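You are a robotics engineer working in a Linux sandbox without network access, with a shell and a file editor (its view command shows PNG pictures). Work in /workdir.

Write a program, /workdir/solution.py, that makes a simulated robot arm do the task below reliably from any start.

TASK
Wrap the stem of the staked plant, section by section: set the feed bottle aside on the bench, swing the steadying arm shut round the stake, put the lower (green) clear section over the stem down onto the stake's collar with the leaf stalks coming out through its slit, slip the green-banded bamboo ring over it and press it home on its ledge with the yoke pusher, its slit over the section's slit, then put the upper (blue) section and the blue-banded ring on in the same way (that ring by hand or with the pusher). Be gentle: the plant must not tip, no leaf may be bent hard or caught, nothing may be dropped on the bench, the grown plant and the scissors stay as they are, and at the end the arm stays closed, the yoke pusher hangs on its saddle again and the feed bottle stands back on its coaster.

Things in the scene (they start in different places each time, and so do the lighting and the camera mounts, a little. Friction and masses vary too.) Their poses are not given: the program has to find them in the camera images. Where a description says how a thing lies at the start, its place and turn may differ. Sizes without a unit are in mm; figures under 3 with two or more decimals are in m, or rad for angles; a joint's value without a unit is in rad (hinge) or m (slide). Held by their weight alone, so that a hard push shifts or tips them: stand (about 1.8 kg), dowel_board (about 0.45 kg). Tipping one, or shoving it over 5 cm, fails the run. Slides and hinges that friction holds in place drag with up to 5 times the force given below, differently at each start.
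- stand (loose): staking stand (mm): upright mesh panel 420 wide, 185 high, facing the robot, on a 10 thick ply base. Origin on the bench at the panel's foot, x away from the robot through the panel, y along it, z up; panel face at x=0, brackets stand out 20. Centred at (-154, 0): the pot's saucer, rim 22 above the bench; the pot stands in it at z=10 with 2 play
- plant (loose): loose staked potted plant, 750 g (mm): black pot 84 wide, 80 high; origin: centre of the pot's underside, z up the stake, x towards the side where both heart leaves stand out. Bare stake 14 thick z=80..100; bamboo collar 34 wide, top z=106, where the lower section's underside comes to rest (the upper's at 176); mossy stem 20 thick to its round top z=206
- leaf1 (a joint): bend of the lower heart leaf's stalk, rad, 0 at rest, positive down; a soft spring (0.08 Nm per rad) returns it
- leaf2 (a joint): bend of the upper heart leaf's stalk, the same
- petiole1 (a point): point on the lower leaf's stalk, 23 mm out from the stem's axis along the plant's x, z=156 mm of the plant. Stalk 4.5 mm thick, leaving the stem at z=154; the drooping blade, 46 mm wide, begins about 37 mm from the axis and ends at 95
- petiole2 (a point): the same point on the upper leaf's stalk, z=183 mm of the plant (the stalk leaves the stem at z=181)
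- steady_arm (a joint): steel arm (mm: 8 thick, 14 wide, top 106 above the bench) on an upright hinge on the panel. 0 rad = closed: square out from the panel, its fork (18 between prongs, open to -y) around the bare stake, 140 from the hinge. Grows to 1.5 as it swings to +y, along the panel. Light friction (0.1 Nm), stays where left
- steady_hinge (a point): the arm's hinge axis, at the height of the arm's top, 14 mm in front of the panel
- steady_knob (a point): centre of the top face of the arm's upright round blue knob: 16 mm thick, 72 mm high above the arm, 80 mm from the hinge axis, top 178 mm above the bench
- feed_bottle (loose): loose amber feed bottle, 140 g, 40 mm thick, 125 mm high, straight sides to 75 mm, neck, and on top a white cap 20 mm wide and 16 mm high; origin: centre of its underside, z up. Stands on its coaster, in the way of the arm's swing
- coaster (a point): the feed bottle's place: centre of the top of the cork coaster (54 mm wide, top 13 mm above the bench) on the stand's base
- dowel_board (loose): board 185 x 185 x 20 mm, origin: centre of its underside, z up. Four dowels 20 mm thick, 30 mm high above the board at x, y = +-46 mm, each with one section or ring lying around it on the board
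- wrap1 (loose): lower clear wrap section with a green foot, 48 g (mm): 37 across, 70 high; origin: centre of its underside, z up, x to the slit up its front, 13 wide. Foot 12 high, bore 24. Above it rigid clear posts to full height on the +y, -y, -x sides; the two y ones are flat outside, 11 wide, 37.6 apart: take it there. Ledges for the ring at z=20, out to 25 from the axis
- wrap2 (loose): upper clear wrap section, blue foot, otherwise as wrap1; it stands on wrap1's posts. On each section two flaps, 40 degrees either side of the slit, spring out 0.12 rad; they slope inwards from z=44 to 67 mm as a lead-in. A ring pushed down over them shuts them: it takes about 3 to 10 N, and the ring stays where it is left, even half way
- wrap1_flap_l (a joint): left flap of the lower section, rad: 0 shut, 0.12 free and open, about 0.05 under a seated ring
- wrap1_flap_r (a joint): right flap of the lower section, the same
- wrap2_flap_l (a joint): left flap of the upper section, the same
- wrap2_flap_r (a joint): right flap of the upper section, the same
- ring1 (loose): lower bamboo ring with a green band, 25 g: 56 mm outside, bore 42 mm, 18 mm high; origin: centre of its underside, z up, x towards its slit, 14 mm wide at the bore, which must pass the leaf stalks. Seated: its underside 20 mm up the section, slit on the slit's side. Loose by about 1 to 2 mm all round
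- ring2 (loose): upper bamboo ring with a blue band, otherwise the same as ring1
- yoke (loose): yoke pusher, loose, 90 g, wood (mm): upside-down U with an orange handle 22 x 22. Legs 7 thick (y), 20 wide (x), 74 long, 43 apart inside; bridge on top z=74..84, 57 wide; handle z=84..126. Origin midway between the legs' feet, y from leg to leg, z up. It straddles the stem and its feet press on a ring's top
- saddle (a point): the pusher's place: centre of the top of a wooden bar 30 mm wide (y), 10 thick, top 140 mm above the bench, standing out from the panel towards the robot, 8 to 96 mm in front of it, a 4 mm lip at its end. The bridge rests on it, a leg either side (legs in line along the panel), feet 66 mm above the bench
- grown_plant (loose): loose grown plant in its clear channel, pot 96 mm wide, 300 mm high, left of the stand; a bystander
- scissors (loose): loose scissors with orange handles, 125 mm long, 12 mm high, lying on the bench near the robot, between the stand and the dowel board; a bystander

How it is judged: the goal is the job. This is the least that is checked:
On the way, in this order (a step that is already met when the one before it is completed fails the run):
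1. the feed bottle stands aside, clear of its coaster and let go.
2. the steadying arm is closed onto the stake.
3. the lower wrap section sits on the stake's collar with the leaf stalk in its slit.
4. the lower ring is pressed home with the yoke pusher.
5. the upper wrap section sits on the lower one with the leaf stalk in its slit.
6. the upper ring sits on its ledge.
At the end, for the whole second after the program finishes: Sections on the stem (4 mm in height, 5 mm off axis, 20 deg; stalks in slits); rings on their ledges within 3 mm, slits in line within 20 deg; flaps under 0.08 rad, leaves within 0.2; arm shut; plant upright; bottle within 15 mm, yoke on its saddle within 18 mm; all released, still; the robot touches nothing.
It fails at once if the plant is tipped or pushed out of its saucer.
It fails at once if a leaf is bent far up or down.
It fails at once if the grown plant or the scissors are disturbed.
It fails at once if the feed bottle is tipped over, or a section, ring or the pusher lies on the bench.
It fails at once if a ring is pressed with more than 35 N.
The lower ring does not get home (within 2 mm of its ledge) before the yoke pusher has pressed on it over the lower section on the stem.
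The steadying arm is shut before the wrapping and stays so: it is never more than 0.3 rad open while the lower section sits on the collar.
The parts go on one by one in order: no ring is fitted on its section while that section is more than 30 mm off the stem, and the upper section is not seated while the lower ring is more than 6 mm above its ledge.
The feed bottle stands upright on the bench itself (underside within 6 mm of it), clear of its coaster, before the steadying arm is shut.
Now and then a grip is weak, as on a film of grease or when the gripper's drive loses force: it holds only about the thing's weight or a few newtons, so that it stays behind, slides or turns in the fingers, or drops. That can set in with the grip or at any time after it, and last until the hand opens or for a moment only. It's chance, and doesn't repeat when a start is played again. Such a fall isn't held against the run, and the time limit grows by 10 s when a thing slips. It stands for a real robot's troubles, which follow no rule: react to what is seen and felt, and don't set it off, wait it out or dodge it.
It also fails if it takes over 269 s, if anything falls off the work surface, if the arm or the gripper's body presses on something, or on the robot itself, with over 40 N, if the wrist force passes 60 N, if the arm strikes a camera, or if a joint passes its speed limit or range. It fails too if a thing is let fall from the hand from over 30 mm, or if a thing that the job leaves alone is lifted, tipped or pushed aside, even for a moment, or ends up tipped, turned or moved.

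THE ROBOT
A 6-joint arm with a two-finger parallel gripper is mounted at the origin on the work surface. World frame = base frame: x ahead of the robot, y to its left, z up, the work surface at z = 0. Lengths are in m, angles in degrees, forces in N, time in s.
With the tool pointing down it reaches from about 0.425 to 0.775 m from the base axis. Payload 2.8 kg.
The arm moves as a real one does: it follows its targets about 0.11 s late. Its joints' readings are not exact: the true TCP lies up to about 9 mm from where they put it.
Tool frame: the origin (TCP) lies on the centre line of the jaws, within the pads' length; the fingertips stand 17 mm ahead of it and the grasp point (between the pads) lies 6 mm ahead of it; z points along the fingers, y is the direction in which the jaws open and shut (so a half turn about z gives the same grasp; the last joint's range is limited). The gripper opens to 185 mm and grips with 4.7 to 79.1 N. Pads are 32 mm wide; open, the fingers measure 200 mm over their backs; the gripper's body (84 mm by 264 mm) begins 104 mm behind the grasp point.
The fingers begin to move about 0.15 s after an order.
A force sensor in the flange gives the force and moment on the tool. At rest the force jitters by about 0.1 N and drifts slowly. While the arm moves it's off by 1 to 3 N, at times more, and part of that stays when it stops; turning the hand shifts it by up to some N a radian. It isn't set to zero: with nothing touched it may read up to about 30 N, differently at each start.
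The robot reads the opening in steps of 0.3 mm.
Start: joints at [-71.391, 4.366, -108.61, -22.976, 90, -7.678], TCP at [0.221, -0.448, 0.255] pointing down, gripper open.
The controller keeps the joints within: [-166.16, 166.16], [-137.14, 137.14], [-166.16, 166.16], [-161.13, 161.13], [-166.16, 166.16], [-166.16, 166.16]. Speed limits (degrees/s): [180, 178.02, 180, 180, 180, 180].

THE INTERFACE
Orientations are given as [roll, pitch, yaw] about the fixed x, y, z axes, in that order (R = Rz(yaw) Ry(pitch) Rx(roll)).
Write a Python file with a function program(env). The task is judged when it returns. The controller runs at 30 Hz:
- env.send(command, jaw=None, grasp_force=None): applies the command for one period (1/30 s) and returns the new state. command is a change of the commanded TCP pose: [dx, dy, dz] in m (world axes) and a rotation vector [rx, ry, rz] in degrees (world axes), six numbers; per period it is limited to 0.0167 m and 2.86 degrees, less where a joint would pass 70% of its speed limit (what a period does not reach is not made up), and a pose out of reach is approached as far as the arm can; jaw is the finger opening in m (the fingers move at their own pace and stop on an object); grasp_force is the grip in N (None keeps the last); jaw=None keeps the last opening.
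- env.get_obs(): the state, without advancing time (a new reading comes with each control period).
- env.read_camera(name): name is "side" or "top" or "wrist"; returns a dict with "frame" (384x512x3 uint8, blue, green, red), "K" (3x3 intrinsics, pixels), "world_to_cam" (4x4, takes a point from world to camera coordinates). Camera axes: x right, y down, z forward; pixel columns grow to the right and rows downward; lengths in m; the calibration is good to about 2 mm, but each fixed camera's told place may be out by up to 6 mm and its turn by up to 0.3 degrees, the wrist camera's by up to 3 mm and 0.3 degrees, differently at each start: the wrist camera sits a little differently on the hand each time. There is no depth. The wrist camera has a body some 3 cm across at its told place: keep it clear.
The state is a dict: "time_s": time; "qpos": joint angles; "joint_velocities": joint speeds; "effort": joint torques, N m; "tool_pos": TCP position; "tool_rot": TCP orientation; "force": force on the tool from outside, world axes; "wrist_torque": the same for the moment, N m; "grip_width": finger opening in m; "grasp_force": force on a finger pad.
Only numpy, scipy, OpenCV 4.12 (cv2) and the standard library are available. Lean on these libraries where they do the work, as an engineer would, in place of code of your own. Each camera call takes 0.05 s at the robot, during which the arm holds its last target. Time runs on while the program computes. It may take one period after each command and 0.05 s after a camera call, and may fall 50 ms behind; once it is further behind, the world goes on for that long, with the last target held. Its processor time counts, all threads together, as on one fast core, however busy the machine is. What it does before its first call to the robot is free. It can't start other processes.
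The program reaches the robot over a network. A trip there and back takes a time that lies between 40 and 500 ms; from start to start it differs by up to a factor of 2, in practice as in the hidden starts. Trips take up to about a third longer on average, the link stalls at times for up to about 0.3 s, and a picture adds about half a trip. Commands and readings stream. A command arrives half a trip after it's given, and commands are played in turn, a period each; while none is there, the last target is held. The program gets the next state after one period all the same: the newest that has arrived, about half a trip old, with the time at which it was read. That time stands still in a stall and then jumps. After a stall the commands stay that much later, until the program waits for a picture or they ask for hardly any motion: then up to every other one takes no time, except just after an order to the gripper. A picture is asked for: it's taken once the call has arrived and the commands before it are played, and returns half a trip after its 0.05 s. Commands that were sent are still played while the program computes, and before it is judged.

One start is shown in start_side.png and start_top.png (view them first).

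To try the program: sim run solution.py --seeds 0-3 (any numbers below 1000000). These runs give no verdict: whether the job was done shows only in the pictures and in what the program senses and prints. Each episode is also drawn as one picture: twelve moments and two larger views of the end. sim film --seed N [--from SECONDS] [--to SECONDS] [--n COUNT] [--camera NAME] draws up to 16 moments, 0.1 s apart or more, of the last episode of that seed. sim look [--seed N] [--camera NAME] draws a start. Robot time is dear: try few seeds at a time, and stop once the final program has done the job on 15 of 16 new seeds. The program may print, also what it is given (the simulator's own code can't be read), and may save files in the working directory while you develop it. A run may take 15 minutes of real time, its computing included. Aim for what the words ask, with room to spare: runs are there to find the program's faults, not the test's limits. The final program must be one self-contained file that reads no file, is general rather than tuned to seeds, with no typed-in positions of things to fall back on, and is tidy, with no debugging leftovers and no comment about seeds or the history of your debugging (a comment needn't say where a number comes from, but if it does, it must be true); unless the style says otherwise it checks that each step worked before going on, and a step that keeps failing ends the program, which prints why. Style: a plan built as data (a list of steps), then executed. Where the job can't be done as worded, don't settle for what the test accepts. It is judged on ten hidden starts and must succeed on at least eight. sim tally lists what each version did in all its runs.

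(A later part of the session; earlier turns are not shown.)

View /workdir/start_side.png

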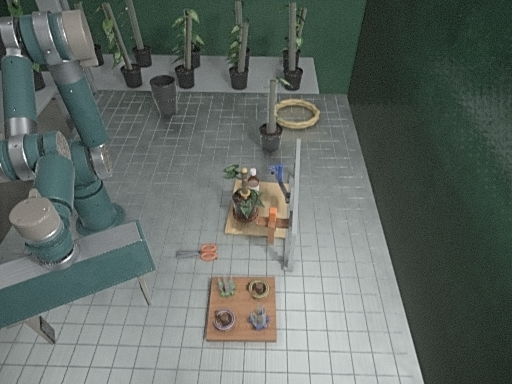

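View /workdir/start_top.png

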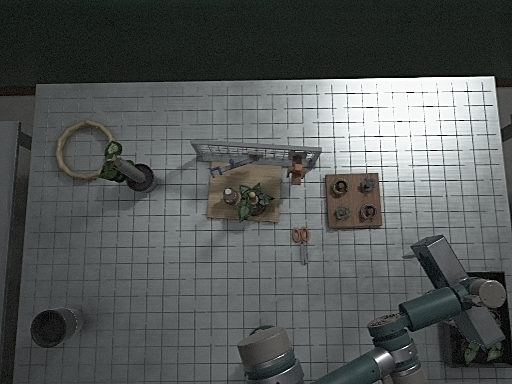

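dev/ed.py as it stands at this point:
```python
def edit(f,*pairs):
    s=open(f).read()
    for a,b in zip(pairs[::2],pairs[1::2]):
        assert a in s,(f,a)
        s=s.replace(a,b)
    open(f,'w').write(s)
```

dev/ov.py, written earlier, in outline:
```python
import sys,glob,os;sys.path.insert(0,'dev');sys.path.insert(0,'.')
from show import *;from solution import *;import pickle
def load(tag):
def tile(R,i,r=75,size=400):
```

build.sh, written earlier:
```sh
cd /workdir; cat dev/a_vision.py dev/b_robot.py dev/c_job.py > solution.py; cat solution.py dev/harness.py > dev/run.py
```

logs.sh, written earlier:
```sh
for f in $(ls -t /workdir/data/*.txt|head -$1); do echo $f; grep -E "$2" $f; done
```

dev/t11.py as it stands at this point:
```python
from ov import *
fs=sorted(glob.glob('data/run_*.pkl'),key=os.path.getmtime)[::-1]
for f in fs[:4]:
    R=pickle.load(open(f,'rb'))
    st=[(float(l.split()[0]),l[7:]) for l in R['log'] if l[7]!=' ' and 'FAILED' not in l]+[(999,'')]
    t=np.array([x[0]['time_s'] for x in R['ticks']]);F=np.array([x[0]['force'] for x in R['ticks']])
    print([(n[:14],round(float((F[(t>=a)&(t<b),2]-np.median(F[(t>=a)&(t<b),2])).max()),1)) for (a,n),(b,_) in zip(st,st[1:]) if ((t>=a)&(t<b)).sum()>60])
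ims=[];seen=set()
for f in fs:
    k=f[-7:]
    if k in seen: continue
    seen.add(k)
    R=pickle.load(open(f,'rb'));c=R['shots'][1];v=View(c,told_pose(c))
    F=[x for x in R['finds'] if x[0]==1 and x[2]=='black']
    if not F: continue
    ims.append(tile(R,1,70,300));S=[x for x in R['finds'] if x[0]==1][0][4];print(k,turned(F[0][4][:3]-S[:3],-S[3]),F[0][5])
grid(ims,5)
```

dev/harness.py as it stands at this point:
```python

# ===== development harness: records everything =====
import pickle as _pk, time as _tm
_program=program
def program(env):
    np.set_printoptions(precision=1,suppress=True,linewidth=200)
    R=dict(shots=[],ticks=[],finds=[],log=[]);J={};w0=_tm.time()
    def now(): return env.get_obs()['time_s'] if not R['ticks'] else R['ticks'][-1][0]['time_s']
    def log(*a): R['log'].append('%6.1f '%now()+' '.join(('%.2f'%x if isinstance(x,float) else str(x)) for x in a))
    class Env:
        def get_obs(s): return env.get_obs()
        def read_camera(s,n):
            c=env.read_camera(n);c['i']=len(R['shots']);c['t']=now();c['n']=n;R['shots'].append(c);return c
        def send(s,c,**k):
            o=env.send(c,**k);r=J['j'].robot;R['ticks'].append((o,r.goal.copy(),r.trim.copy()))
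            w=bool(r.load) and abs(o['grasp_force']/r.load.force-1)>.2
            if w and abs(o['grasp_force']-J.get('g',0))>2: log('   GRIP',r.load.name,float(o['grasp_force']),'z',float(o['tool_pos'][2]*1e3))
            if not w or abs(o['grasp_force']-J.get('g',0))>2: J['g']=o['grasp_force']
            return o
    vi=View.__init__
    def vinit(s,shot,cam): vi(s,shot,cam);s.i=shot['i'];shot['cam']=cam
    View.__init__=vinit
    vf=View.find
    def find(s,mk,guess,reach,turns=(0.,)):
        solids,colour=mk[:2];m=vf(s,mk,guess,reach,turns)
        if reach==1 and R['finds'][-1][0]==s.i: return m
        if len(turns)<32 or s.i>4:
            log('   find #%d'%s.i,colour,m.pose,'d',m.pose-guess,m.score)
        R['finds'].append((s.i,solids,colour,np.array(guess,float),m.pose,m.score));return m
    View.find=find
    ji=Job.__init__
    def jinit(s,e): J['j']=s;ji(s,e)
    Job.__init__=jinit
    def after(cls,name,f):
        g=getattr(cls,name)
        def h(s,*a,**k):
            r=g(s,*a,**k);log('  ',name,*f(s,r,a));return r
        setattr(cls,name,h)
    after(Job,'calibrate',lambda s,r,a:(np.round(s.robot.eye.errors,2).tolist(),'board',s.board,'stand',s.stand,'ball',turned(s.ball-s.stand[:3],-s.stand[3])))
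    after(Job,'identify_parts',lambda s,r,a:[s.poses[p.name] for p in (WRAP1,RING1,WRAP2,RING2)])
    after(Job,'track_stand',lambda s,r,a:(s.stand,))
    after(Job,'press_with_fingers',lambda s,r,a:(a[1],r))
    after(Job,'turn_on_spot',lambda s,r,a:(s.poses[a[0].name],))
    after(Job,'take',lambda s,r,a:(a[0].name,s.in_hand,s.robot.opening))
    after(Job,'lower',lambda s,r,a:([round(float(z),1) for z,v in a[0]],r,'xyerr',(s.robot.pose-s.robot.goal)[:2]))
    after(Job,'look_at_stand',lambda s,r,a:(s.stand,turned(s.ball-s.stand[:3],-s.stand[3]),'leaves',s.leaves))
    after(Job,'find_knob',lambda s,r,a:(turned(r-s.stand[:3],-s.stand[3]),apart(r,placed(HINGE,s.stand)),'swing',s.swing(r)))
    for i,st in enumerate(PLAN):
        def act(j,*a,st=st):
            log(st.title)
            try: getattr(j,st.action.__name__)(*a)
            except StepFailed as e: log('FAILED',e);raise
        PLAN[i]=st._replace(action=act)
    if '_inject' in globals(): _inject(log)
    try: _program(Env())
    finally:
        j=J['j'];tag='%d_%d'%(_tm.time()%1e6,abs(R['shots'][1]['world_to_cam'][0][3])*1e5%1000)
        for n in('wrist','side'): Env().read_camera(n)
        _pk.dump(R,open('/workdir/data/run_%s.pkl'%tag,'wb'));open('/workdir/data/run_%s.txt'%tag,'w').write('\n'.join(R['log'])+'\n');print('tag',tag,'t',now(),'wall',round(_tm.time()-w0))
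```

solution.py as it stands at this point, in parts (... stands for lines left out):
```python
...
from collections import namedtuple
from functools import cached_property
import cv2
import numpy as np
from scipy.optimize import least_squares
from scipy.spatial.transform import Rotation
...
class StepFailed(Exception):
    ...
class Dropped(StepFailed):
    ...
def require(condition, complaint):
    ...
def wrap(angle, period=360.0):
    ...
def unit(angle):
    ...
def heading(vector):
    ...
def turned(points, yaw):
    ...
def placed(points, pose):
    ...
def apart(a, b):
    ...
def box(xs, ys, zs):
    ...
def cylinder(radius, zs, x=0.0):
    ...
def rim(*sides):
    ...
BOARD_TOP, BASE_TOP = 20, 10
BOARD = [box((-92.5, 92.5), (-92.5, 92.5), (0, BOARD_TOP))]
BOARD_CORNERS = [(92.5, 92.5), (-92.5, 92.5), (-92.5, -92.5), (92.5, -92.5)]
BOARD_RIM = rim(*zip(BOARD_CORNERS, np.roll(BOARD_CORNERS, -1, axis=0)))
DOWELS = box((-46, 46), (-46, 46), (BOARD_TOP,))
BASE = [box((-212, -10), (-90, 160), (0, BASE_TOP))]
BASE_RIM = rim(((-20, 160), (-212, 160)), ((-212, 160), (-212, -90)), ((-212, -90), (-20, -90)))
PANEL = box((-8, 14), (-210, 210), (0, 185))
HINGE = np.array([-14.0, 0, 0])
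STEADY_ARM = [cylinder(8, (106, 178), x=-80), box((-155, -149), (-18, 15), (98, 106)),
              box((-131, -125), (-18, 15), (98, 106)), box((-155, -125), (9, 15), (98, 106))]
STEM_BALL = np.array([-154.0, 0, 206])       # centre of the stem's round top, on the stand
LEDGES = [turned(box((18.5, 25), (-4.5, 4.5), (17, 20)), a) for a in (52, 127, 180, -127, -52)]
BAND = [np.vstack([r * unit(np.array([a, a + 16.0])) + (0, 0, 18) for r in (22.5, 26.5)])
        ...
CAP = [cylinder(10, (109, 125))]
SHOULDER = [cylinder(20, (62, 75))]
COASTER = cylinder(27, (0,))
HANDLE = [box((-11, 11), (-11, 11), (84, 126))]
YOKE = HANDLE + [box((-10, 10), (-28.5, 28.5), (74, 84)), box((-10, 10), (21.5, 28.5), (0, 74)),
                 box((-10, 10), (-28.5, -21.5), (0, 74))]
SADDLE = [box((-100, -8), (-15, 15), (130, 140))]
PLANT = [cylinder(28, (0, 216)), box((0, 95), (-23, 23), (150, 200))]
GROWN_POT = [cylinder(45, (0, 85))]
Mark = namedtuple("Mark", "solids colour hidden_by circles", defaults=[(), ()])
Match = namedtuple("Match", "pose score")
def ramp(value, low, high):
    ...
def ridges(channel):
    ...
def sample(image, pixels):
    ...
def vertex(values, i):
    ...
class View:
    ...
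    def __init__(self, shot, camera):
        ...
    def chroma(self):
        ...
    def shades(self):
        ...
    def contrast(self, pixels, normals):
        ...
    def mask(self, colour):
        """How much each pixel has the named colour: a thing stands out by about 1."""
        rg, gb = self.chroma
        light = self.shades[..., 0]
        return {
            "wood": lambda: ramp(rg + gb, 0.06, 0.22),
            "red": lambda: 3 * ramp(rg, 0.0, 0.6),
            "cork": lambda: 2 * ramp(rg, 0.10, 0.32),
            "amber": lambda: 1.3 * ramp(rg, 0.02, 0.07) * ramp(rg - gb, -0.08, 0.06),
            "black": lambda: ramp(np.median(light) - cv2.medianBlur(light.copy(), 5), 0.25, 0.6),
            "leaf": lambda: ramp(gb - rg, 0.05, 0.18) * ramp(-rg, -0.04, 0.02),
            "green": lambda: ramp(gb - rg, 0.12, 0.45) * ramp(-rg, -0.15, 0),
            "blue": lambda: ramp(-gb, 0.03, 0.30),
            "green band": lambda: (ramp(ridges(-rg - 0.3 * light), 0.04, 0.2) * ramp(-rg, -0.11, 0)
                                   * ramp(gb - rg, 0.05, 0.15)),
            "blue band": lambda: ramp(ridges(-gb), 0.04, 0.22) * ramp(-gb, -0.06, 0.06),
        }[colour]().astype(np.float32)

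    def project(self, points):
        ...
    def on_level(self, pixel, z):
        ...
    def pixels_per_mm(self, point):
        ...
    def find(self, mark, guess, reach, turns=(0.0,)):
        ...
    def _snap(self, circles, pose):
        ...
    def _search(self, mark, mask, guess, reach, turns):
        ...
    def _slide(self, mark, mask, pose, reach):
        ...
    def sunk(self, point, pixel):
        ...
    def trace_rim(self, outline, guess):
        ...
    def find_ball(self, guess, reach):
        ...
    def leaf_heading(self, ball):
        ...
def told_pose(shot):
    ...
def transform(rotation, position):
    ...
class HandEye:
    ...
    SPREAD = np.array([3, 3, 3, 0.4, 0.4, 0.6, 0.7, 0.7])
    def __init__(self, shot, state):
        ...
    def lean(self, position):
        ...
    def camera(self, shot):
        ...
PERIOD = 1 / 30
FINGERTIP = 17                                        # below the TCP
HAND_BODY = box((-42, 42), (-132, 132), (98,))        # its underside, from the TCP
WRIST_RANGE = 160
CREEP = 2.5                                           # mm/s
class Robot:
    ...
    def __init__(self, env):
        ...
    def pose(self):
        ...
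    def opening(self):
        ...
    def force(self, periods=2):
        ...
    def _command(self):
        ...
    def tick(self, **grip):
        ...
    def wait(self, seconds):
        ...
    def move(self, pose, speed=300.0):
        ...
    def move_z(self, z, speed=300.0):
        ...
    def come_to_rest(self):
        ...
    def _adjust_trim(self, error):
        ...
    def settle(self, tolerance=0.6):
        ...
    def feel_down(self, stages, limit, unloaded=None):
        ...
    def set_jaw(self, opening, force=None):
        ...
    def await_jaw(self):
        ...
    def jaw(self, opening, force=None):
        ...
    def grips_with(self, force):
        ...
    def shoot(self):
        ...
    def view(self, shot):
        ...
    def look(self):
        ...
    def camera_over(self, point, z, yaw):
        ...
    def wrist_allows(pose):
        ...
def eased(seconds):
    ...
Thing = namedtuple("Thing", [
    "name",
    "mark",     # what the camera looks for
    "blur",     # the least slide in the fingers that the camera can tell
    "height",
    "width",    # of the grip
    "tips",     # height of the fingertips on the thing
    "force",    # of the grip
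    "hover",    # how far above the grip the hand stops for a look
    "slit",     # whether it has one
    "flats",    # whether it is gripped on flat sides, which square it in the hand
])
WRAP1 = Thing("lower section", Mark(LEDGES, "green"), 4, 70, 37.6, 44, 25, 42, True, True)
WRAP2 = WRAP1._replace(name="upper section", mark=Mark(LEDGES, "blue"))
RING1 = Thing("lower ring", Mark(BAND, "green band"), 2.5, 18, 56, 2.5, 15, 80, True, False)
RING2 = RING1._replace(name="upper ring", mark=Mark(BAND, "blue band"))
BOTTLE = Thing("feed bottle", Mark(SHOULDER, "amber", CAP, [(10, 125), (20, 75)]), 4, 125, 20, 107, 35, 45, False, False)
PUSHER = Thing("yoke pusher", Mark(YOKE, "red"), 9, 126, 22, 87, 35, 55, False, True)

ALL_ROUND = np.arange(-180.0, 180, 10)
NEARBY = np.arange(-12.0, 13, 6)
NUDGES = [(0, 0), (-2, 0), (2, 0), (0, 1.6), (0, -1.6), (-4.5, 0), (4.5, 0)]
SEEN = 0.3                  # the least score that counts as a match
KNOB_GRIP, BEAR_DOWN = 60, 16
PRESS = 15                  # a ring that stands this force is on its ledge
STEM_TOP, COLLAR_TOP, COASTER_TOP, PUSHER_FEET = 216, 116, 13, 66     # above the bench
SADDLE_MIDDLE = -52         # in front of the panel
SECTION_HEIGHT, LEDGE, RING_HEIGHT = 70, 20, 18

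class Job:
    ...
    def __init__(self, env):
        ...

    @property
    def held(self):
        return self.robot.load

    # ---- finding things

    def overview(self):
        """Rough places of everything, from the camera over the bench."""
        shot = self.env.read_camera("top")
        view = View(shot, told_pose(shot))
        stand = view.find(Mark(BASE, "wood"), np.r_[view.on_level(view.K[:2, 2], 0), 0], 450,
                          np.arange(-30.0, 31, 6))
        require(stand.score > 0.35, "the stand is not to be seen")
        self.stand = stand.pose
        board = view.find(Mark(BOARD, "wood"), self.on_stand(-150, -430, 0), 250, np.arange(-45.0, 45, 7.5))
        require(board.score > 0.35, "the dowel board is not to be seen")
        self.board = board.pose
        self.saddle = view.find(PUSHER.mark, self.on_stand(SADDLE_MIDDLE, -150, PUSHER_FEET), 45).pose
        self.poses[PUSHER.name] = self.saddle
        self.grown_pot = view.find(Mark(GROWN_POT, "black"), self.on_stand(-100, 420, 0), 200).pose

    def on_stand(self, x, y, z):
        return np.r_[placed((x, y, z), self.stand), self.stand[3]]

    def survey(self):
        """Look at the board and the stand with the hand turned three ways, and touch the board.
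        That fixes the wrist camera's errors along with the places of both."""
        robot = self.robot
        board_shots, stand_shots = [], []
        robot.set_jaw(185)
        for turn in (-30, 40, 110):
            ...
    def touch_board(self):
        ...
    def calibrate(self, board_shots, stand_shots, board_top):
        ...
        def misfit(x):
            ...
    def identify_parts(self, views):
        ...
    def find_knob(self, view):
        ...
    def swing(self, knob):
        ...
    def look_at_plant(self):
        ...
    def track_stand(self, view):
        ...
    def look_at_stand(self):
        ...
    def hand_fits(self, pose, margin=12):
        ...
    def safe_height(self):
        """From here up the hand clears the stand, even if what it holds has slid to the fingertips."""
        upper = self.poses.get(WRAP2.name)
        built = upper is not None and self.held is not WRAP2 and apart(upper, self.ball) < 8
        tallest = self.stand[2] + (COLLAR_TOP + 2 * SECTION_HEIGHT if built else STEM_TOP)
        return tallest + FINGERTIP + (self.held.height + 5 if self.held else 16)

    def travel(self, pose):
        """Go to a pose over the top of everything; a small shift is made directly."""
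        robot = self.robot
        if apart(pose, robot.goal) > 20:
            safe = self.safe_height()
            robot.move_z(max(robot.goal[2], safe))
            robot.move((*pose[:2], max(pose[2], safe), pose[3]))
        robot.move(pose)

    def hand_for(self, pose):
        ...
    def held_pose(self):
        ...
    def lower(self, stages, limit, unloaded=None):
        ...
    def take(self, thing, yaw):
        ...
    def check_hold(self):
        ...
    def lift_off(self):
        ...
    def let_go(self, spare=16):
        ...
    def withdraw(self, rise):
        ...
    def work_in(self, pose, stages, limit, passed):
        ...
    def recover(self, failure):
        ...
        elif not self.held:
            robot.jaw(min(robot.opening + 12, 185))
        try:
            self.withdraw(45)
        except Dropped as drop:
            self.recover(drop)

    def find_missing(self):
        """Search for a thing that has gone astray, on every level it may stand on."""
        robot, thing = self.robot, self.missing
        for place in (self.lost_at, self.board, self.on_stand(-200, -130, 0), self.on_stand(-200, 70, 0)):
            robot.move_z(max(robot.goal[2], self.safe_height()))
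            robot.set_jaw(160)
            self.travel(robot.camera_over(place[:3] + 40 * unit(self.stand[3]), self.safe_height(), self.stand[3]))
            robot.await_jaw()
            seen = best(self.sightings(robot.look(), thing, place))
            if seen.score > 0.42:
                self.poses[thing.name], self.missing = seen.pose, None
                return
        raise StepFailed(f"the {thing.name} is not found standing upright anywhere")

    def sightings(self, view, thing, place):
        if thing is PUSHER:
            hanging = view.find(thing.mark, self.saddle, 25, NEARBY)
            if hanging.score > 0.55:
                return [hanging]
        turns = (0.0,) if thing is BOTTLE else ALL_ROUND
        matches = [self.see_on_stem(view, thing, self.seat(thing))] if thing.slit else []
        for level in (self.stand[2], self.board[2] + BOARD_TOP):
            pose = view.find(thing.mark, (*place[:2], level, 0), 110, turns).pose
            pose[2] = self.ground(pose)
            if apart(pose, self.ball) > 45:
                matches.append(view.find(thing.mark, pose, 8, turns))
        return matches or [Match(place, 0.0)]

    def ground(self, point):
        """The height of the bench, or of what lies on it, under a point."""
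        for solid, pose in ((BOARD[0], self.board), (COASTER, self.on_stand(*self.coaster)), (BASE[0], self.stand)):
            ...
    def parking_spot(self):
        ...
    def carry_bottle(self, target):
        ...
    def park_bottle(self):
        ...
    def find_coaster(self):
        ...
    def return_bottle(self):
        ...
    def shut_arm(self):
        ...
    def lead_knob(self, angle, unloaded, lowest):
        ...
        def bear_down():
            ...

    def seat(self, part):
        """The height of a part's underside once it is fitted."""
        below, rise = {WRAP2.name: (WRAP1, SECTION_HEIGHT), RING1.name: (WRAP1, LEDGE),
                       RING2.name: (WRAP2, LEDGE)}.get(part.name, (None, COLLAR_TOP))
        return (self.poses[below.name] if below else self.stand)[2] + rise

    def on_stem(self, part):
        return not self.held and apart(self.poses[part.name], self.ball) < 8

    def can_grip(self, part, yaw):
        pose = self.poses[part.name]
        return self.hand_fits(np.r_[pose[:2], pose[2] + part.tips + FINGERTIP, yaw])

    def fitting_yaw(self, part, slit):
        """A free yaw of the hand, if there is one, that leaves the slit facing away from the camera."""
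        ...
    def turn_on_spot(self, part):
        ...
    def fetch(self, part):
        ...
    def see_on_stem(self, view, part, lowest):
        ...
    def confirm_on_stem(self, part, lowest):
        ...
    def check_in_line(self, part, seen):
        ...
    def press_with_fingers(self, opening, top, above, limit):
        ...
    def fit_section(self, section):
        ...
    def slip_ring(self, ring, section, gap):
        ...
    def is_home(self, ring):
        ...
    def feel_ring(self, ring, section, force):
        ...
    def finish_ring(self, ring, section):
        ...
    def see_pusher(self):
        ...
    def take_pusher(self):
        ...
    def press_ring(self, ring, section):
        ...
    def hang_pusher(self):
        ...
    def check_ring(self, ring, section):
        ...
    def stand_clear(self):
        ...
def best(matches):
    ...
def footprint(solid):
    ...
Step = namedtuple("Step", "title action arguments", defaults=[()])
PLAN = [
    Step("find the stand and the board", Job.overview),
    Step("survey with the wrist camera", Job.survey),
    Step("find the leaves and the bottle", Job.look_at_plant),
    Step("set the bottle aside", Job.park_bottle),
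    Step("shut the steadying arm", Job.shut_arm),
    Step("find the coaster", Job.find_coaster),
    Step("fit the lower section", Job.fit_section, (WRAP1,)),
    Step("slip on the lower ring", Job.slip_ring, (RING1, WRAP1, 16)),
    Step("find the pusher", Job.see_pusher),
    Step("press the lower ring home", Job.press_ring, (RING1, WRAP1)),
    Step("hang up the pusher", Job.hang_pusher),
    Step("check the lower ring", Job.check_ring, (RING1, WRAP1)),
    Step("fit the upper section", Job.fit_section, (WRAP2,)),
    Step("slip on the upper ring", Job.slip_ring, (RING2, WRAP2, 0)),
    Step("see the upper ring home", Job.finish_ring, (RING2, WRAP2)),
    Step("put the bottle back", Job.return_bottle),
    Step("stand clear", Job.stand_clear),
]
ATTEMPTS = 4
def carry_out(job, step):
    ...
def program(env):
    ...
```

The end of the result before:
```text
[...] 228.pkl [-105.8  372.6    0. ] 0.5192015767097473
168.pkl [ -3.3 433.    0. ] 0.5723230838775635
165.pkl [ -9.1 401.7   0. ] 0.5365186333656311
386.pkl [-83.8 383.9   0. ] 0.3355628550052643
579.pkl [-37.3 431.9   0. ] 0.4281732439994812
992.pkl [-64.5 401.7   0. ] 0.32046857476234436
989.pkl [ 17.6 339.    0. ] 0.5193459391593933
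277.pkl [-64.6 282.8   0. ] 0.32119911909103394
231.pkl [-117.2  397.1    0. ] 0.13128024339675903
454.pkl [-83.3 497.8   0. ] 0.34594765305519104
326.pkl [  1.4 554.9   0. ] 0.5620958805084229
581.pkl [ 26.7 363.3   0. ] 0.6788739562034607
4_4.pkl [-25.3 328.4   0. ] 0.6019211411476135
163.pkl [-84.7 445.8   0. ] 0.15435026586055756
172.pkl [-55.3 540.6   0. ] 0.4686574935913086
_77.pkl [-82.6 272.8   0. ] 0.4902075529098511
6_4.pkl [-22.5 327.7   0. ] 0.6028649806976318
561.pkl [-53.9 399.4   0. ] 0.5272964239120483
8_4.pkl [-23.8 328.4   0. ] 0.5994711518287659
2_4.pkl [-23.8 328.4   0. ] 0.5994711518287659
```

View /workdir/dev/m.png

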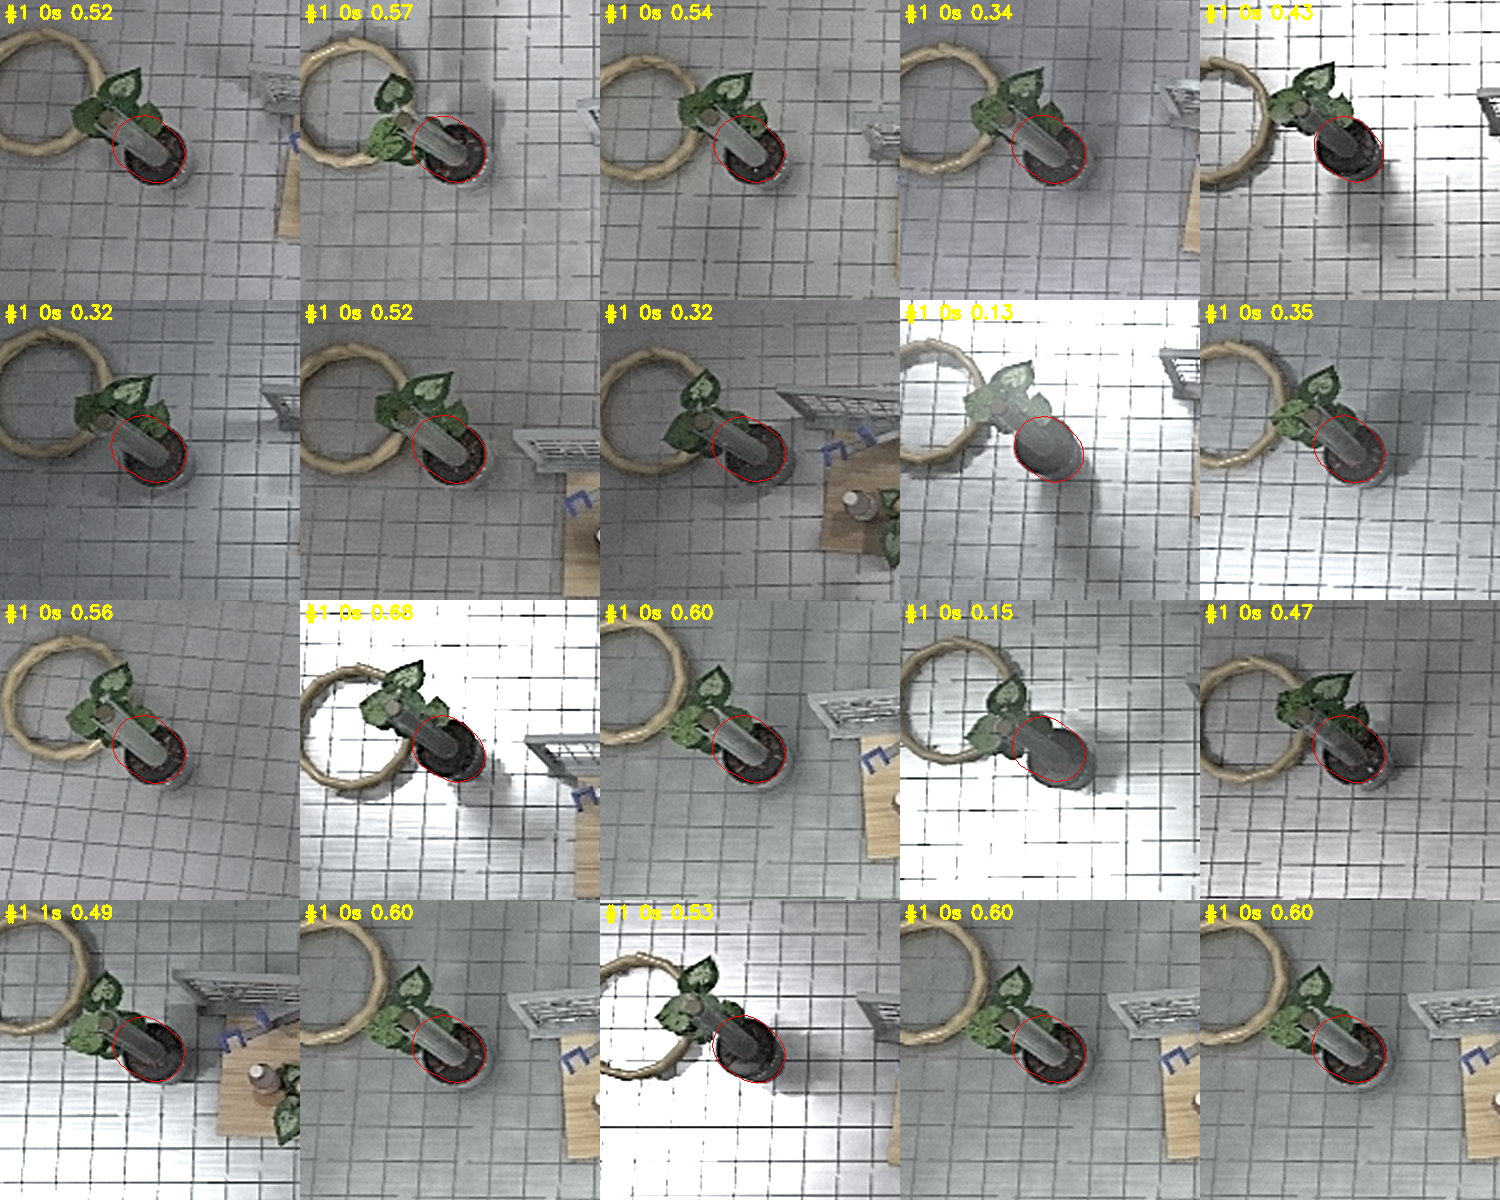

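```bash
cd /workdir && cat > /tmp/e.py <<'E'
import sys;sys.path.insert(0,'dev')
from ed import edit
def cut(f,a,b,new):
    s=open(f).read();i=s.index(a);j=s.index(b,i);open(f,'w').write(s[:i]+new+s[j:])
f='dev/c_job.py'
cut(f,'WRAP1 = Thing(','\nALL_ROUND','''WRAP1 = Thing("lower section", Mark(LEDGES, "green"),
              blur=4, height=70, width=37.6, tips=44, force=25, hover=42, slit=True, flats=True)
WRAP2 = WRAP1._replace(name="upper section", mark=Mark(LEDGES, "blue"))
RING1 = Thing("lower ring", Mark(BAND, "green band"),
              blur=2.5, height=18, width=56, tips=2.5, force=15, hover=80, slit=True, flats=False)
RING2 = RING1._replace(name="upper ring", mark=Mark(BAND, "blue band"))
BOTTLE = Thing("feed bottle", Mark(SHOULDER, "amber", CAP, [(10, 125), (20, 75)]),
               blur=4, height=125, width=20, tips=107, force=35, hover=45, slit=False, flats=False)
PUSHER = Thing("yoke pusher", Mark(YOKE, "red"),
               blur=9, height=126, width=22, tips=87, force=35, hover=55, slit=False, flats=True)
''')
cut(f,'    def overview(self):','    def on_stand(','''    def overview(self):
        """Rough places from the camera over the bench: first the stand, then the board on its
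        right, the pusher on its panel and the grown plant on its left."""
        shot = self.env.read_camera("top")
        view = View(shot, told_pose(shot))

        def locate(name, least_score, *search):
            match = view.find(*search)
            require(match.score > least_score, f"the {name} is not to be seen")
            return match.pose

        middle = np.r_[view.on_level(view.K[:2, 2], 0), 0]
        self.stand = locate("stand", 0.35, Mark(BASE, "wood"), middle, 450, np.arange(-30.0, 31, 6))
        self.board = locate("dowel board", 0.35, Mark(BOARD, "wood"), self.on_stand(-150, -430, 0), 250,
                            np.arange(-45.0, 45, 7.5))
        self.saddle = locate(PUSHER.name, 0.15, PUSHER.mark, self.on_stand(SADDLE_MIDDLE, -150, PUSHER_FEET), 45)
        self.grown_pot = locate("grown plant", 0.05, Mark(GROWN_POT, "black"), self.on_stand(-100, 420, 0), 200)
        self.poses[PUSHER.name] = self.saddle

''')
edit('dev/a_vision.py','5), 0.25, 0.6)','5), 0.1, 0.6)')
E
python3 /tmp/e.py; sh dev/build.sh; cat > dev/t12.py <<'E'
from ov import *
import time
fs=sorted(glob.glob('data/run_*.pkl'),key=os.path.getmtime)[::-1];seen=set()
for f in fs:
    k=f[-7:]
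    if k in seen: continue
    seen.add(k);R=pickle.load(open(f,'rb'));c=R['shots'][1]
    F=[x for x in R['finds'] if x[0]==1 and x[2]=='black']
    if not F: continue
    j=Job.__new__(Job);j.poses={};j.env=type('E',(),{'read_camera':lambda s,n:c})();j.overview()
    print(k,round(apart(j.grown_pot,F[0][4]),1),round(View(c,told_pose(c)).find(Mark(GROWN_POT,'black'),j.grown_pot,5).score,2),end=' | ')
print()
R=pickle.load(open(fs[2],'rb'))
import re
l=[x for x in R['log'] if 'calibrate' in x][0];print(l)
g=[np.array(x.split(),float) for x in re.findall(r'(?:board|stand) \[([^\]]*)\]',l)]
j=Job.__new__(Job);j.board,j.stand=g;j.ball=placed(STEM_BALL,j.stand);j.leaves=180.;j.coaster=np.array([-125,80,13.]);j.saddle=j.on_stand(-52,-150,66)
j.poses={WRAP1.name:np.r_[j.ball[:2],116,180],WRAP2.name:np.r_[j.ball[:2],186,180]}
for i,place in((3,j.board),(6,j.on_stand(-150,0,0))):
    v=View(R['shots'][i],R['shots'][i]['cam'])
    for t in (WRAP1,RING1,WRAP2,RING2,BOTTLE,PUSHER):
        t0=time.time();m=best(j.sightings(v,t,place));print(i,t.name,m.pose,round(m.score,2),round(time.time()-t0,2))
print([x for x in R['log'] if 'identify' in x])
E
python3 dev/t12.py; awk 'length>120' solution.py
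```

```text
228.pkl 1.7 0.51 | 168.pkl 0.6 0.6 | 165.pkl 1.6 0.5 | 386.pkl 1.9 0.35 | 579.pkl 2.6 0.55 | 992.pkl 2.2 0.37 | 989.pkl 1.2 0.47 | 277.pkl 1.8 0.4 | 231.pkl 0.7 0.17 | 454.pkl 1.1 0.31 | 326.pkl 0.6 0.5 | 581.pkl 1.0 0.61 | 4_4.pkl 0.7 0.52 | 163.pkl 24.6 0.15 | 172.pkl 1.1 0.38 | _77.pkl 0.7 0.45 | 6_4.pkl 0.8 0.52 | 561.pkl 1.4 0.51 | 8_4.pkl 0.9 0.52 | 2_4.pkl 0.9 0.52 | 
  20.4    calibrate [-0.2, -1.81, -1.17, 0.06, 0.17, -0.63, -0.36, 0.82] board [ 501.8 -311.2    6.2   -9.6] stand [646.1  47.3   8.4   0.2] ball [-153.6   -0.   206. ]
3 lower section [ 540.8 -365.5   26.2  128.6] 0.77 0.57
3 lower ring [ 464.1 -257.6   26.2  147.6] 1.06 1.36
3 upper section [ 555.1 -273.    26.2  156.3] 0.82 0.59
3 upper ring [ 448.2 -349.1   26.2 -165.6] 0.74 1.53
3 feed bottle [ 559.7 -334.3   26.2    0. ] 0.32 0.1
3 yoke pusher [ 499.  -246.8   26.2 -261.3] 0.36 0.51
6 lower section [483.1  53.1 124.4 190.6] 0.16 0.21
6 lower ring [362.8  -2.3   7.3  -2. ] 0.45 0.69
6 upper section [603.3 151.4  18.4  48. ] 0.16 0.28
6 upper ring [594.9 165.1  18.4  44.6] 0.16 1.08
6 feed bottle [515.  125.7  21.4   0. ] 0.66 0.08
6 yoke pusher [583.  -87.2  74.4  -0.1] 0.71 0.03
['  20.4    identify_parts [ 540.7 -365.2   26.2  128.5] [ 464.  -257.    26.2  147.3] [ 555.  -273.    26.2  156.5] [ 448.5 -349.6   26.2 -166.2]']
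```

```bash
cd /workdir && cat > /tmp/e.py <<'E'
import sys;sys.path.insert(0,'dev')
from ed import edit
edit('dev/a_vision.py','5), 0.1, 0.6)','5), 0.25, 0.6)')
edit('dev/c_job.py','''        robot, thing = self.robot, self.missing
''','''        robot, thing, matches = self.robot, self.missing, []
''','''            seen = best(self.sightings(robot.look(), thing, place))
            if seen.score > 0.42:
                self.poses[thing.name], self.missing = seen.pose, None
                return
        raise StepFailed(f"the {thing.name} is not found standing upright anywhere")
''','''            matches += self.sightings(robot.look(), thing, place)
            if best(matches).score > 0.55:
                break
        require(best(matches).score > 0.42, f"the {thing.name} is not found standing upright anywhere")
        self.poses[thing.name], self.missing = best(matches).pose, None
''')
E
python3 /tmp/e.py; sh dev/build.sh; python3 -m pyflakes solution.py; md5sum solution.py; sim run dev/run.py --seeds 200-203
```

```text
28c5e1c8ac63a91fefe47bbef7659401  solution.py
seed 200: ran (129.17 s, 1.35 s of it while the program computed)
  peaks (forces smoothed over 0.04 s; joint_speed as a share of its limit): {'wrist_N': 28.11, 'joint_speed': 0.42}
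  printed:
    Attempt 1 to press the lower ring home: the yoke pusher has slipped out of the hand.
    Attempt 2 to press the lower ring home: the yoke pusher is not properly gripped.
    Attempt 3 to press the lower ring home: the yoke pusher is not properly gripped.
    Attempt 4 to press the lower ring home: the yoke pusher is not properly gripped.
    Stopped: could not press the lower ring home.
    tag 232602_547 t 127.375 wall 512
seed 201: ran (174.1 s, 2.1 s of it while the program computed)
  peaks (forces smoothed over 0.04 s; joint_speed as a share of its limit): {'wrist_N': 28.52, 'joint_speed': 0.54}
  printed:
    The stem is wrapped.
    tag 232826_658 t 172.0833 wall 736
seed 202: ran (182.69 s, 1.19 s of it while the program computed)
  peaks (forces smoothed over 0.04 s; joint_speed as a share of its limit): {'wrist_N': 29.66, 'joint_speed': 0.51}
  printed:
    The lower section has slid about 4 mm in the fingers.
    Attempt 1 to fit the lower section: the lower section slips in the fingers.
    The stem is wrapped.
    tag 232846_194 t 180.7917 wall 754
seed 203: ran (190.68 s, 2.02 s of it while the program computed)
  peaks (forces smoothed over 0.04 s; joint_speed as a share of its limit): {'wrist_N': 27.43, 'joint_speed': 0.53}
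  printed:
    Attempt 1 to slip on the upper ring: the upper ring has slipped out of the hand.
    The stem is wrapped.
    tag 232982_600 t 188.8417 wall 889
seed 200 drawn, picture: /workdir/pics/film_37_200.png
seed 201 drawn, picture: /workdir/pics/film_37_201.png
seed 202 drawn, picture: /workdir/pics/film_37_202.png
seed 203 drawn, picture: /workdir/pics/film_37_203.png
4 run
```

```bash
cd /workdir && sed -n '/find the pusher/,$p' data/run_232602_547.txt; sed -n '/slip on the upper/,/see the upper/p' data/run_232982_600.txt | cut -c1-150
```

View /workdir/pics/film_37_200.png

```text
  95.4 find the pusher
  97.3    find #27 red [585.4 -23.1  74.7  -8.2] d [-0.2  4.3  0.  -3.8] 0.72
  97.3 press the lower ring home
  98.8    find #28 red [585.3 -21.4  74.7  -8.2] d [-0.1  1.7  0.   0. ] 0.89
 101.4    take yoke pusher [  -0.1    0.  -103.3    0. ] 21.77
 101.5    GRIP yoke pusher 14.79 z 177.98
 101.5    GRIP yoke pusher 8.49 z 177.98
 101.6    GRIP yoke pusher 6.43 z 177.98
 102.4    GRIP yoke pusher 0.00 z 234.02
 102.4 FAILED the yoke pusher has slipped out of the hand
 105.5    find #29 red [584.2 -22.8  74.7  -6.1] d [-15.3   1.3   0.   -1.7] 0.54
 105.5    find #29 red [ 469.1 -111.5    8.7 -117.2] d [-117.4  -89.1    0.  -117.2] 0.40
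 105.5    find #29 red [ 467.3 -112.2    7.7 -287.5] d [  -1.8   -0.7    0.  -170.2] 0.45
 105.5    find #29 red [ 463.2 -119.    26.7 -169.8] d [-123.3  -96.6    0.  -169.8] 0.24
 105.5    find #29 red [ 467.  -112.4    7.7 -286.6] d [   3.8    6.6    0.  -116.8] 0.45
 108.3    find #30 red [588.3 -41.6  74.7  -3.2] d [-11.2 -17.4   0.    1.3] 0.02
 108.3    find #30 red [ 617.1 -396.4    8.7 -183.7] d [  75.1  -49.3    0.  -183.7] 0.43
 108.3    find #30 red [ 616.5 -391.7   26.7 -365.1] d [  -0.6    4.7    0.  -181.3] 0.40
 108.3    find #30 red [ 501.9 -286.6   26.7  -84.3] d [-40.1  60.5   0.  -84.3] 0.28
 108.3    find #30 red [ 498.4 -291.1   26.7 -244.6] d [  -3.4   -4.5    0.  -160.2] 0.36
 111.3    find #31 red [585.6 -23.3  74.7  -5.8] d [-13.9   0.9   0.   -1.4] 0.33
 111.3    find #31 red [ 422.  -115.4    8.7 -136.9] d [ -30.3 -106.4    0.  -136.9] 0.27
 111.3    find #31 red [ 429.8 -107.3    7.7 -169.6] d [  7.8   8.1   0.  -32.6] 0.62
 111.3    find #31 red [ 432.5 -116.9   26.7 -169.4] d [ -19.7 -107.9    0.  -169.4] 0.32
 111.3    find #31 red [ 429.8 -107.3    7.7 -349.5] d [  -2.7    9.6    0.  -180.1] 0.62
 111.3 press the lower ring home
 113.3    find #32 red [ 439.9  -93.9    7.7 -169.6] d [10.1 13.4  0.   0. ] 0.32
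 116.2 FAILED the yoke pusher is not properly gripped
 117.5 press the lower ring home
 118.2    find #33 red [ 452.9  -98.9    7.7 -169.6] d [13.1 -5.   0.   0. ] 0.37
 121.2 FAILED the yoke pusher is not properly gripped
 122.4 press the lower ring home
 123.0    find #34 red [ 457.5 -100.6    7.7 -169.6] d [ 4.5 -1.7  0.   0. ] 0.34
 126.1 FAILED the yoke pusher is not properly gripped
 135.6 slip on the upper ring
 139.0    find #38 blue band [ 533.4 -259.8   25.9  172.3] d [-2.   1.1  0.  -1.1] 1.02
 142.2    find #39 blue band [ 534.5 -259.9   25.9  171.9] d [ 1.1 -0.1  0.  -0.4] 0.97
 142.2    take upper ring [  1.   -0.  -18.5 179.6] 55.90
 143.0    find #40 blue band [ 533.2 -259.1   33.4  171.9] d [ 0.2 -0.5  0.   0. ] 0.95
 144.1    GRIP upper ring 11.20 z 79.47
 144.1    GRIP upper ring 4.96 z 79.60
 144.2    GRIP upper ring 2.85 z 82.56
 144.4    GRIP upper ring 0.00 z 103.07
 144.4 FAILED the upper ring has slipped out of the hand
 147.9    find #41 blue band [502.7  61.8 212.1 156.7] d [ -7.3  10.1   0.  -16.3] 0.12
 147.9    find #41 blue band [503.9  61.3 219.1 170.5] d [-6.   9.5  0.  -2.5] 0.12
 147.9    find #41 blue band [505.7  60.5 226.1 159.7] d [ -4.3   8.7   0.  -13.4] 0.12
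 147.9    find #41 blue band [507.3  59.7 233.1 163.2] d [-2.6  8.  -0.  -9.8] 0.12
 147.9    find #41 blue band [509.   59.7 240.1 157.1] d [ -0.9   7.9   0.  -16. ] 0.12
 147.9    find #41 blue band [510.7  58.8 247.1 168.3] d [ 0.7  7.1  0.  -4.8] 0.12
 147.9    find #41 blue band [512.3  57.9 254.1 168.9] d [ 2.4  6.2  0.  -4.2] 0.12
 147.9    find #41 blue band [ 521.8 -251.7    8.3 -174.3] d [ -11.7    7.2   -0.  -174.3] 1.03
 147.9    find #41 blue band [ 523.6 -252.    25.9 -176.7] d [ 1.8 -0.3  0.  -2.4] 1.13
 147.9    find #41 blue band [ 523.6 -252.    25.9 -176.9] d [  -9.9    6.9    0.  -176.9] 1.13
 147.9    find #41 blue band [ 523.6 -252.    25.9 -177.1] d [-0.  -0.   0.  -0.2] 1.13
 147.9 slip on the upper ring
 150.1    find #42 blue band [ 525.3 -253.7   25.9 -176. ] d [ 1.7 -1.7  0.   0.6] 1.04
 153.2    find #43 blue band [ 526.3 -253.5   25.9 -175.8] d [1.  0.2 0.  0.2] 0.99
 153.2    take upper ring [   0.8   -0.   -18.6 -179.8] 55.90
 154.2    find #44 blue band [ 525.9 -253.4   34.2 -175.8] d [ 0.3 -0.3 -0.   0. ] 0.96
 158.4    find #45 blue band [ 508.7   52.1  286.4 -186.7] d [0.3 0.1 0.  0. ] 0.78
 160.6    lower [268.1, 255.1] None xyerr [-0.1 -0.5]
 164.2    lower [216.1, 210.1] None xyerr [ 0.1 -0.8]
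 167.1    find #46 blue band [507.3  51.3 212.1 171.6] d [-2.7 -0.5  0.  -1.5] 0.86
 167.1    find #46 blue band [509.1  51.5 219.1 170.9] d [-0.8 -0.2  0.  -2.2] 0.88
 167.1    find #46 blue band [510.9  51.8 226.1 170.6] d [ 1.   0.   0.  -2.5] 0.76
 167.1    find #46 blue band [512.5  52.  233.1 166.3] d [ 2.5  0.2  0.  -6.8] 0.57
 167.1    find #46 blue band [513.8  51.9 240.1 155.1] d [  3.9   0.2   0.  -18. ] 0.41
 167.1    find #46 blue band [515.2  54.  247.1 155.1] d [  5.3   2.2   0.  -18. ] 0.32
 167.1    find #46 blue band [517.2  55.4 254.1 164.8] d [ 7.2  3.7  0.  -8.2] 0.29
 167.1 see the upper ring home
```

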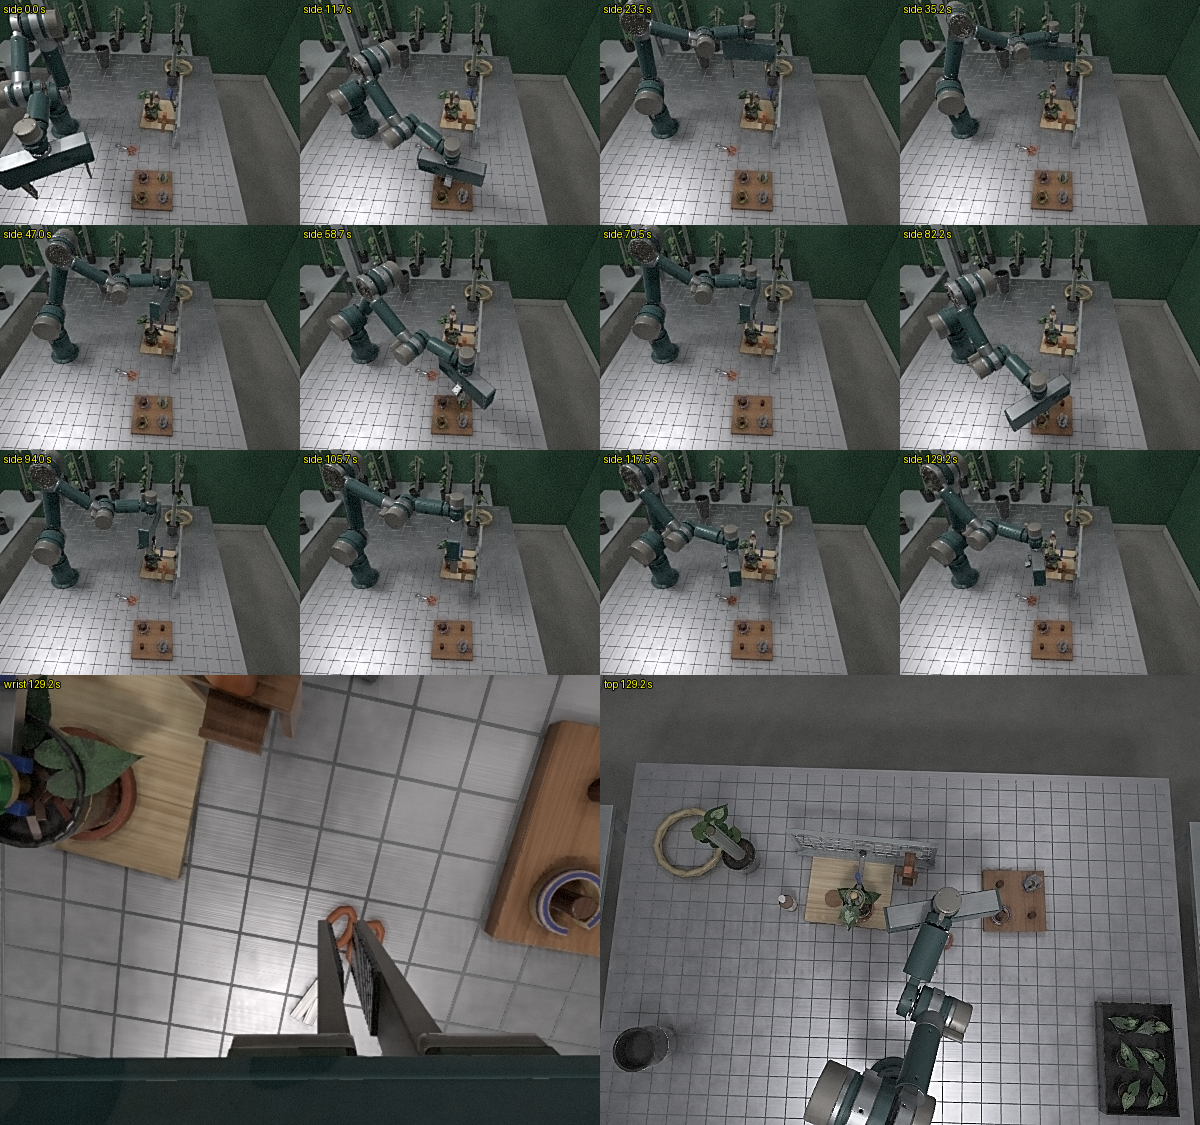

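```bash
cd /workdir && nproc; uptime; cat > /tmp/e.py <<'E'
import sys;sys.path.insert(0,'dev')
from ed import edit
def cut(f,a,b,new):
    s=open(f).read();i=s.index(a);j=s.index(b,i);open(f,'w').write(s[:i]+new+s[j:])
f='dev/c_job.py'
cut(f,'    def find_missing(self):','        turns = (0.0,) if thing is BOTTLE','''    def find_missing(self):
        """Search for a thing that has gone astray.  Away from where it was lost, only a clear
        match counts: a leaf looks a little like the green ring."""
        robot, thing = self.robot, self.missing
        if thing is PUSHER:
            ring_top = self.poses[WRAP1.name] + (0, 0, LEDGE + RING_HEIGHT, 0)
            places = sorted((self.saddle, ring_top), key=lambda place: apart(place, self.lost_at))
        else:
            places = (self.lost_at, self.board, self.on_stand(-200, -130, 0), self.on_stand(-200, 70, 0))
        for place in places:
            robot.move_z(max(robot.goal[2], self.safe_height()))
            robot.set_jaw(160)
            ahead = (0 if place is self.saddle else 40) * unit(self.stand[3])
            self.travel(robot.camera_over(place[:3] + ahead, self.safe_height(), self.stand[3]))
            robot.await_jaw()
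            seen = best(self.sightings(robot.look(), thing, place))
            if seen.score > (0.35 if apart(seen.pose, self.lost_at) < 25 else 0.52):
                self.poses[thing.name], self.missing = seen.pose, None
                return
        raise StepFailed(f"the {thing.name} is not found standing upright anywhere")

    def sightings(self, view, thing, place):
        """Matches near a place, on every level that the thing may stand on."""
        if thing is PUSHER:
            return [view.find(thing.mark, place, 25, NEARBY)]
''')
cut(f,'        upper = self.poses.get(WRAP2.name)','    def travel(','''        tallest = STEM_TOP
        if self.missing is PUSHER or self.on_stem(PUSHER):
            tallest = COLLAR_TOP + SECTION_HEIGHT + PUSHER.height
        elif self.missing is WRAP2 or self.on_stem(WRAP2):
            tallest = COLLAR_TOP + 2 * SECTION_HEIGHT
        return self.stand[2] + tallest + FINGERTIP + (self.held.height + 5 if self.held else 16)

    def on_stem(self, thing):
        known = self.ball is not None and thing.name in self.poses
        return known and self.held is not thing and apart(self.poses[thing.name], self.ball) < 15

''')
cut(f,'    def on_stem(self, part):','    def can_grip(','')
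edit('dev/harness.py',"c=env.read_camera(n);","_t=_tm.time();c=env.read_camera(n);J['cw']=J.get('cw',0)+_tm.time()-_t;","log(st.title)","log(st.title,'| wall',round(_tm.time()-w0))","'wall',round(_tm.time()-w0))\n","'wall',round(_tm.time()-w0),'cam',round(J['cw']))\n")
E
python3 /tmp/e.py; sh dev/build.sh; grep -n "wall" dev/harness.py | cut -c1-60; grep -n "on_stem(" solution.py
cat > dev/inject.py <<'E'

def _inject(log):
    w=Job.withdraw;done=[]
    def withdraw(s,rise):
        if s.held is PUSHER and not done:
            done.append(1);r=s.robot;r.load=None;r.jaw(30);w(s,rise);r.load=PUSHER;r.jaw(0)
        else: w(s,rise)
    Job.withdraw=withdraw
    del PLAN[12:]
E
cat dev/run.py dev/inject.py > dev/run_inject.py; sim run dev/run_inject.py --seeds 200; sed -n '/find the pusher/,$p' $(ls -t data/*.txt|head -1); sh dev/logs.sh 1 wall
```

```text
4
 10:58:38 up  5:03,  0 users,  load average: 0.43, 1.94, 2.34
50:            log(st.title,'| wall',round(_tm.time()-w0))
59:        _pk.dump(R,open('/workdir/data/run_%s.pkl'%tag,'w
731:        if self.missing is PUSHER or self.on_stem(PUSHER):
733:        elif self.missing is WRAP2 or self.on_stem(WRAP2):
737:    def on_stem(self, thing):
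888:        matches = [self.see_on_stem(view, thing, self.seat(thing))] if thing.slit else []
1039:    def see_on_stem(self, view, part, lowest):
1044:    def confirm_on_stem(self, part, lowest):
1048:        self.check_in_line(part, self.see_on_stem(self.robot.look(), part, lowest))
1070:        if not self.on_stem(section):
1077:            self.confirm_on_stem(section, seat)
1081:        self.confirm_on_stem(section, height)
1086:        if not self.on_stem(ring):
1096:        self.confirm_on_stem(ring, seat)
1112:            self.confirm_on_stem(ring, self.seat(ring))
1166:        self.check_in_line(ring, self.see_on_stem(self.look_at_stand(), ring, self.seat(ring)))
seed 200: ran (156.99 s, 1.07 s of it while the program computed)
  peaks (forces smoothed over 0.04 s; joint_speed as a share of its limit): {'wrist_N': 28.73, 'joint_speed': 0.42}
  printed:
    Attempt 1 to press the lower ring home: the yoke pusher keeps catching on its way down.
    Attempt 2 to press the lower ring home: the yoke pusher is not found standing upright anywhere.
    Attempt 3 to press the lower ring home: the yoke pusher is not found standing upright anywhere.
    Attempt 4 to press the lower ring home: the yoke pusher is not found standing upright anywhere.
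    Stopped: could not press the lower ring home.
    tag 233697_547 t 155.3083 wall 578 cam 53
seed 200 drawn, picture: /workdir/pics/film_38_200.png
1 run
 101.9 find the pusher | wall 363
 104.0    find #29 red [585.4 -22.7  74.7  -8.6] d [ 0.   4.7  0.  -4.2] 0.72
 104.0 press the lower ring home | wall 372
 105.6    find #30 red [585.2 -21.2  74.7  -8.6] d [-0.2  1.5  0.   0. ] 0.89
 109.3    take yoke pusher [   0.    -0.  -102.6    0. ] 21.77
 112.6    find #31 red [506.5 120.  270.6 -12.5] d [-0.6 -0.6  0.   0. ] 0.43
 115.4    lower [164.7, 152.7] 204.17 xyerr [ 0.6 -0.2]
 115.8    find #32 red [506.5 118.6 204.7 -12.6] d [-0.5 -0.7  0.   0. ] 0.45
 119.4    lower [164.7, 152.7] 204.71 xyerr [ 0.7 -0.7]
 120.1    find #33 red [503.7 118.6 206.7 -12.6] d [-0.5 -0.6  0.   0. ] 0.46
 123.0    lower [164.7, 152.7] 203.62 xyerr [ 0.6 -0.6]
 123.6    find #34 red [508.6 117.9 204.3 -12.6] d [-0.4 -0.5 -0.   0. ] 0.43
 127.3    lower [164.7, 152.7] 193.69 xyerr [ 1.2 -0.7]
 127.7    find #35 red [507.5 119.5 194.  -12.6] d [-0.3 -0.8  0.   0. ] 0.40
 130.2    lower [164.7, 152.7] 193.70 xyerr [ 0.5 -0.1]
 130.8    find #36 red [505.6 117.2 197.1 -12.6] d [-0.6 -0.6  0.   0. ] 0.37
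 133.5    lower [164.7, 152.7] 193.55 xyerr [ 1.2 -0.7]
 134.2    find #37 red [505.  118.  194.6 -12.6] d [ 2.9 -1.7  0.   0. ] 0.48
 137.2    lower [164.7, 152.7] 193.65 xyerr [0.5 0.7]
 137.3 FAILED the yoke pusher keeps catching on its way down
 141.8    find #38 red [508.3  95.1 159.7 177.8] d [ -0.1 -24.2   0.   10.4] 0.26
 143.7    find #39 red [627.1 -14.2  74.7  12.2] d [27.8  9.6  0.  16.6] 0.34
 146.9    find #40 red [508.   95.1 159.7 177.6] d [ -0.4 -24.2   0.   10.2] 0.26
 148.8    find #41 red [628.4 -42.1  74.7 -10.5] d [ 29.1 -18.3   0.   -6. ] 0.34
 152.0    find #42 red [508.4  95.2 159.7 179.3] d [  0.  -24.1   0.   11.9] 0.28
 153.9    find #43 red [626.9 -14.1  74.7  13.5] d [27.6  9.7  0.  18. ] 0.34
/workdir/data/run_233697_547.txt
   0.2 find the stand and the board | wall 1
   0.3 survey with the wrist camera | wall 2
  21.3 find the leaves and the bottle | wall 66
  23.0 set the bottle aside | wall 76
  34.8 shut the steadying arm | wall 117
  50.7 find the coaster | wall 168
  51.3 fit the lower section | wall 170
  78.1 slip on the lower ring | wall 273
 101.9 find the pusher | wall 363
 104.0 press the lower ring home | wall 372
```

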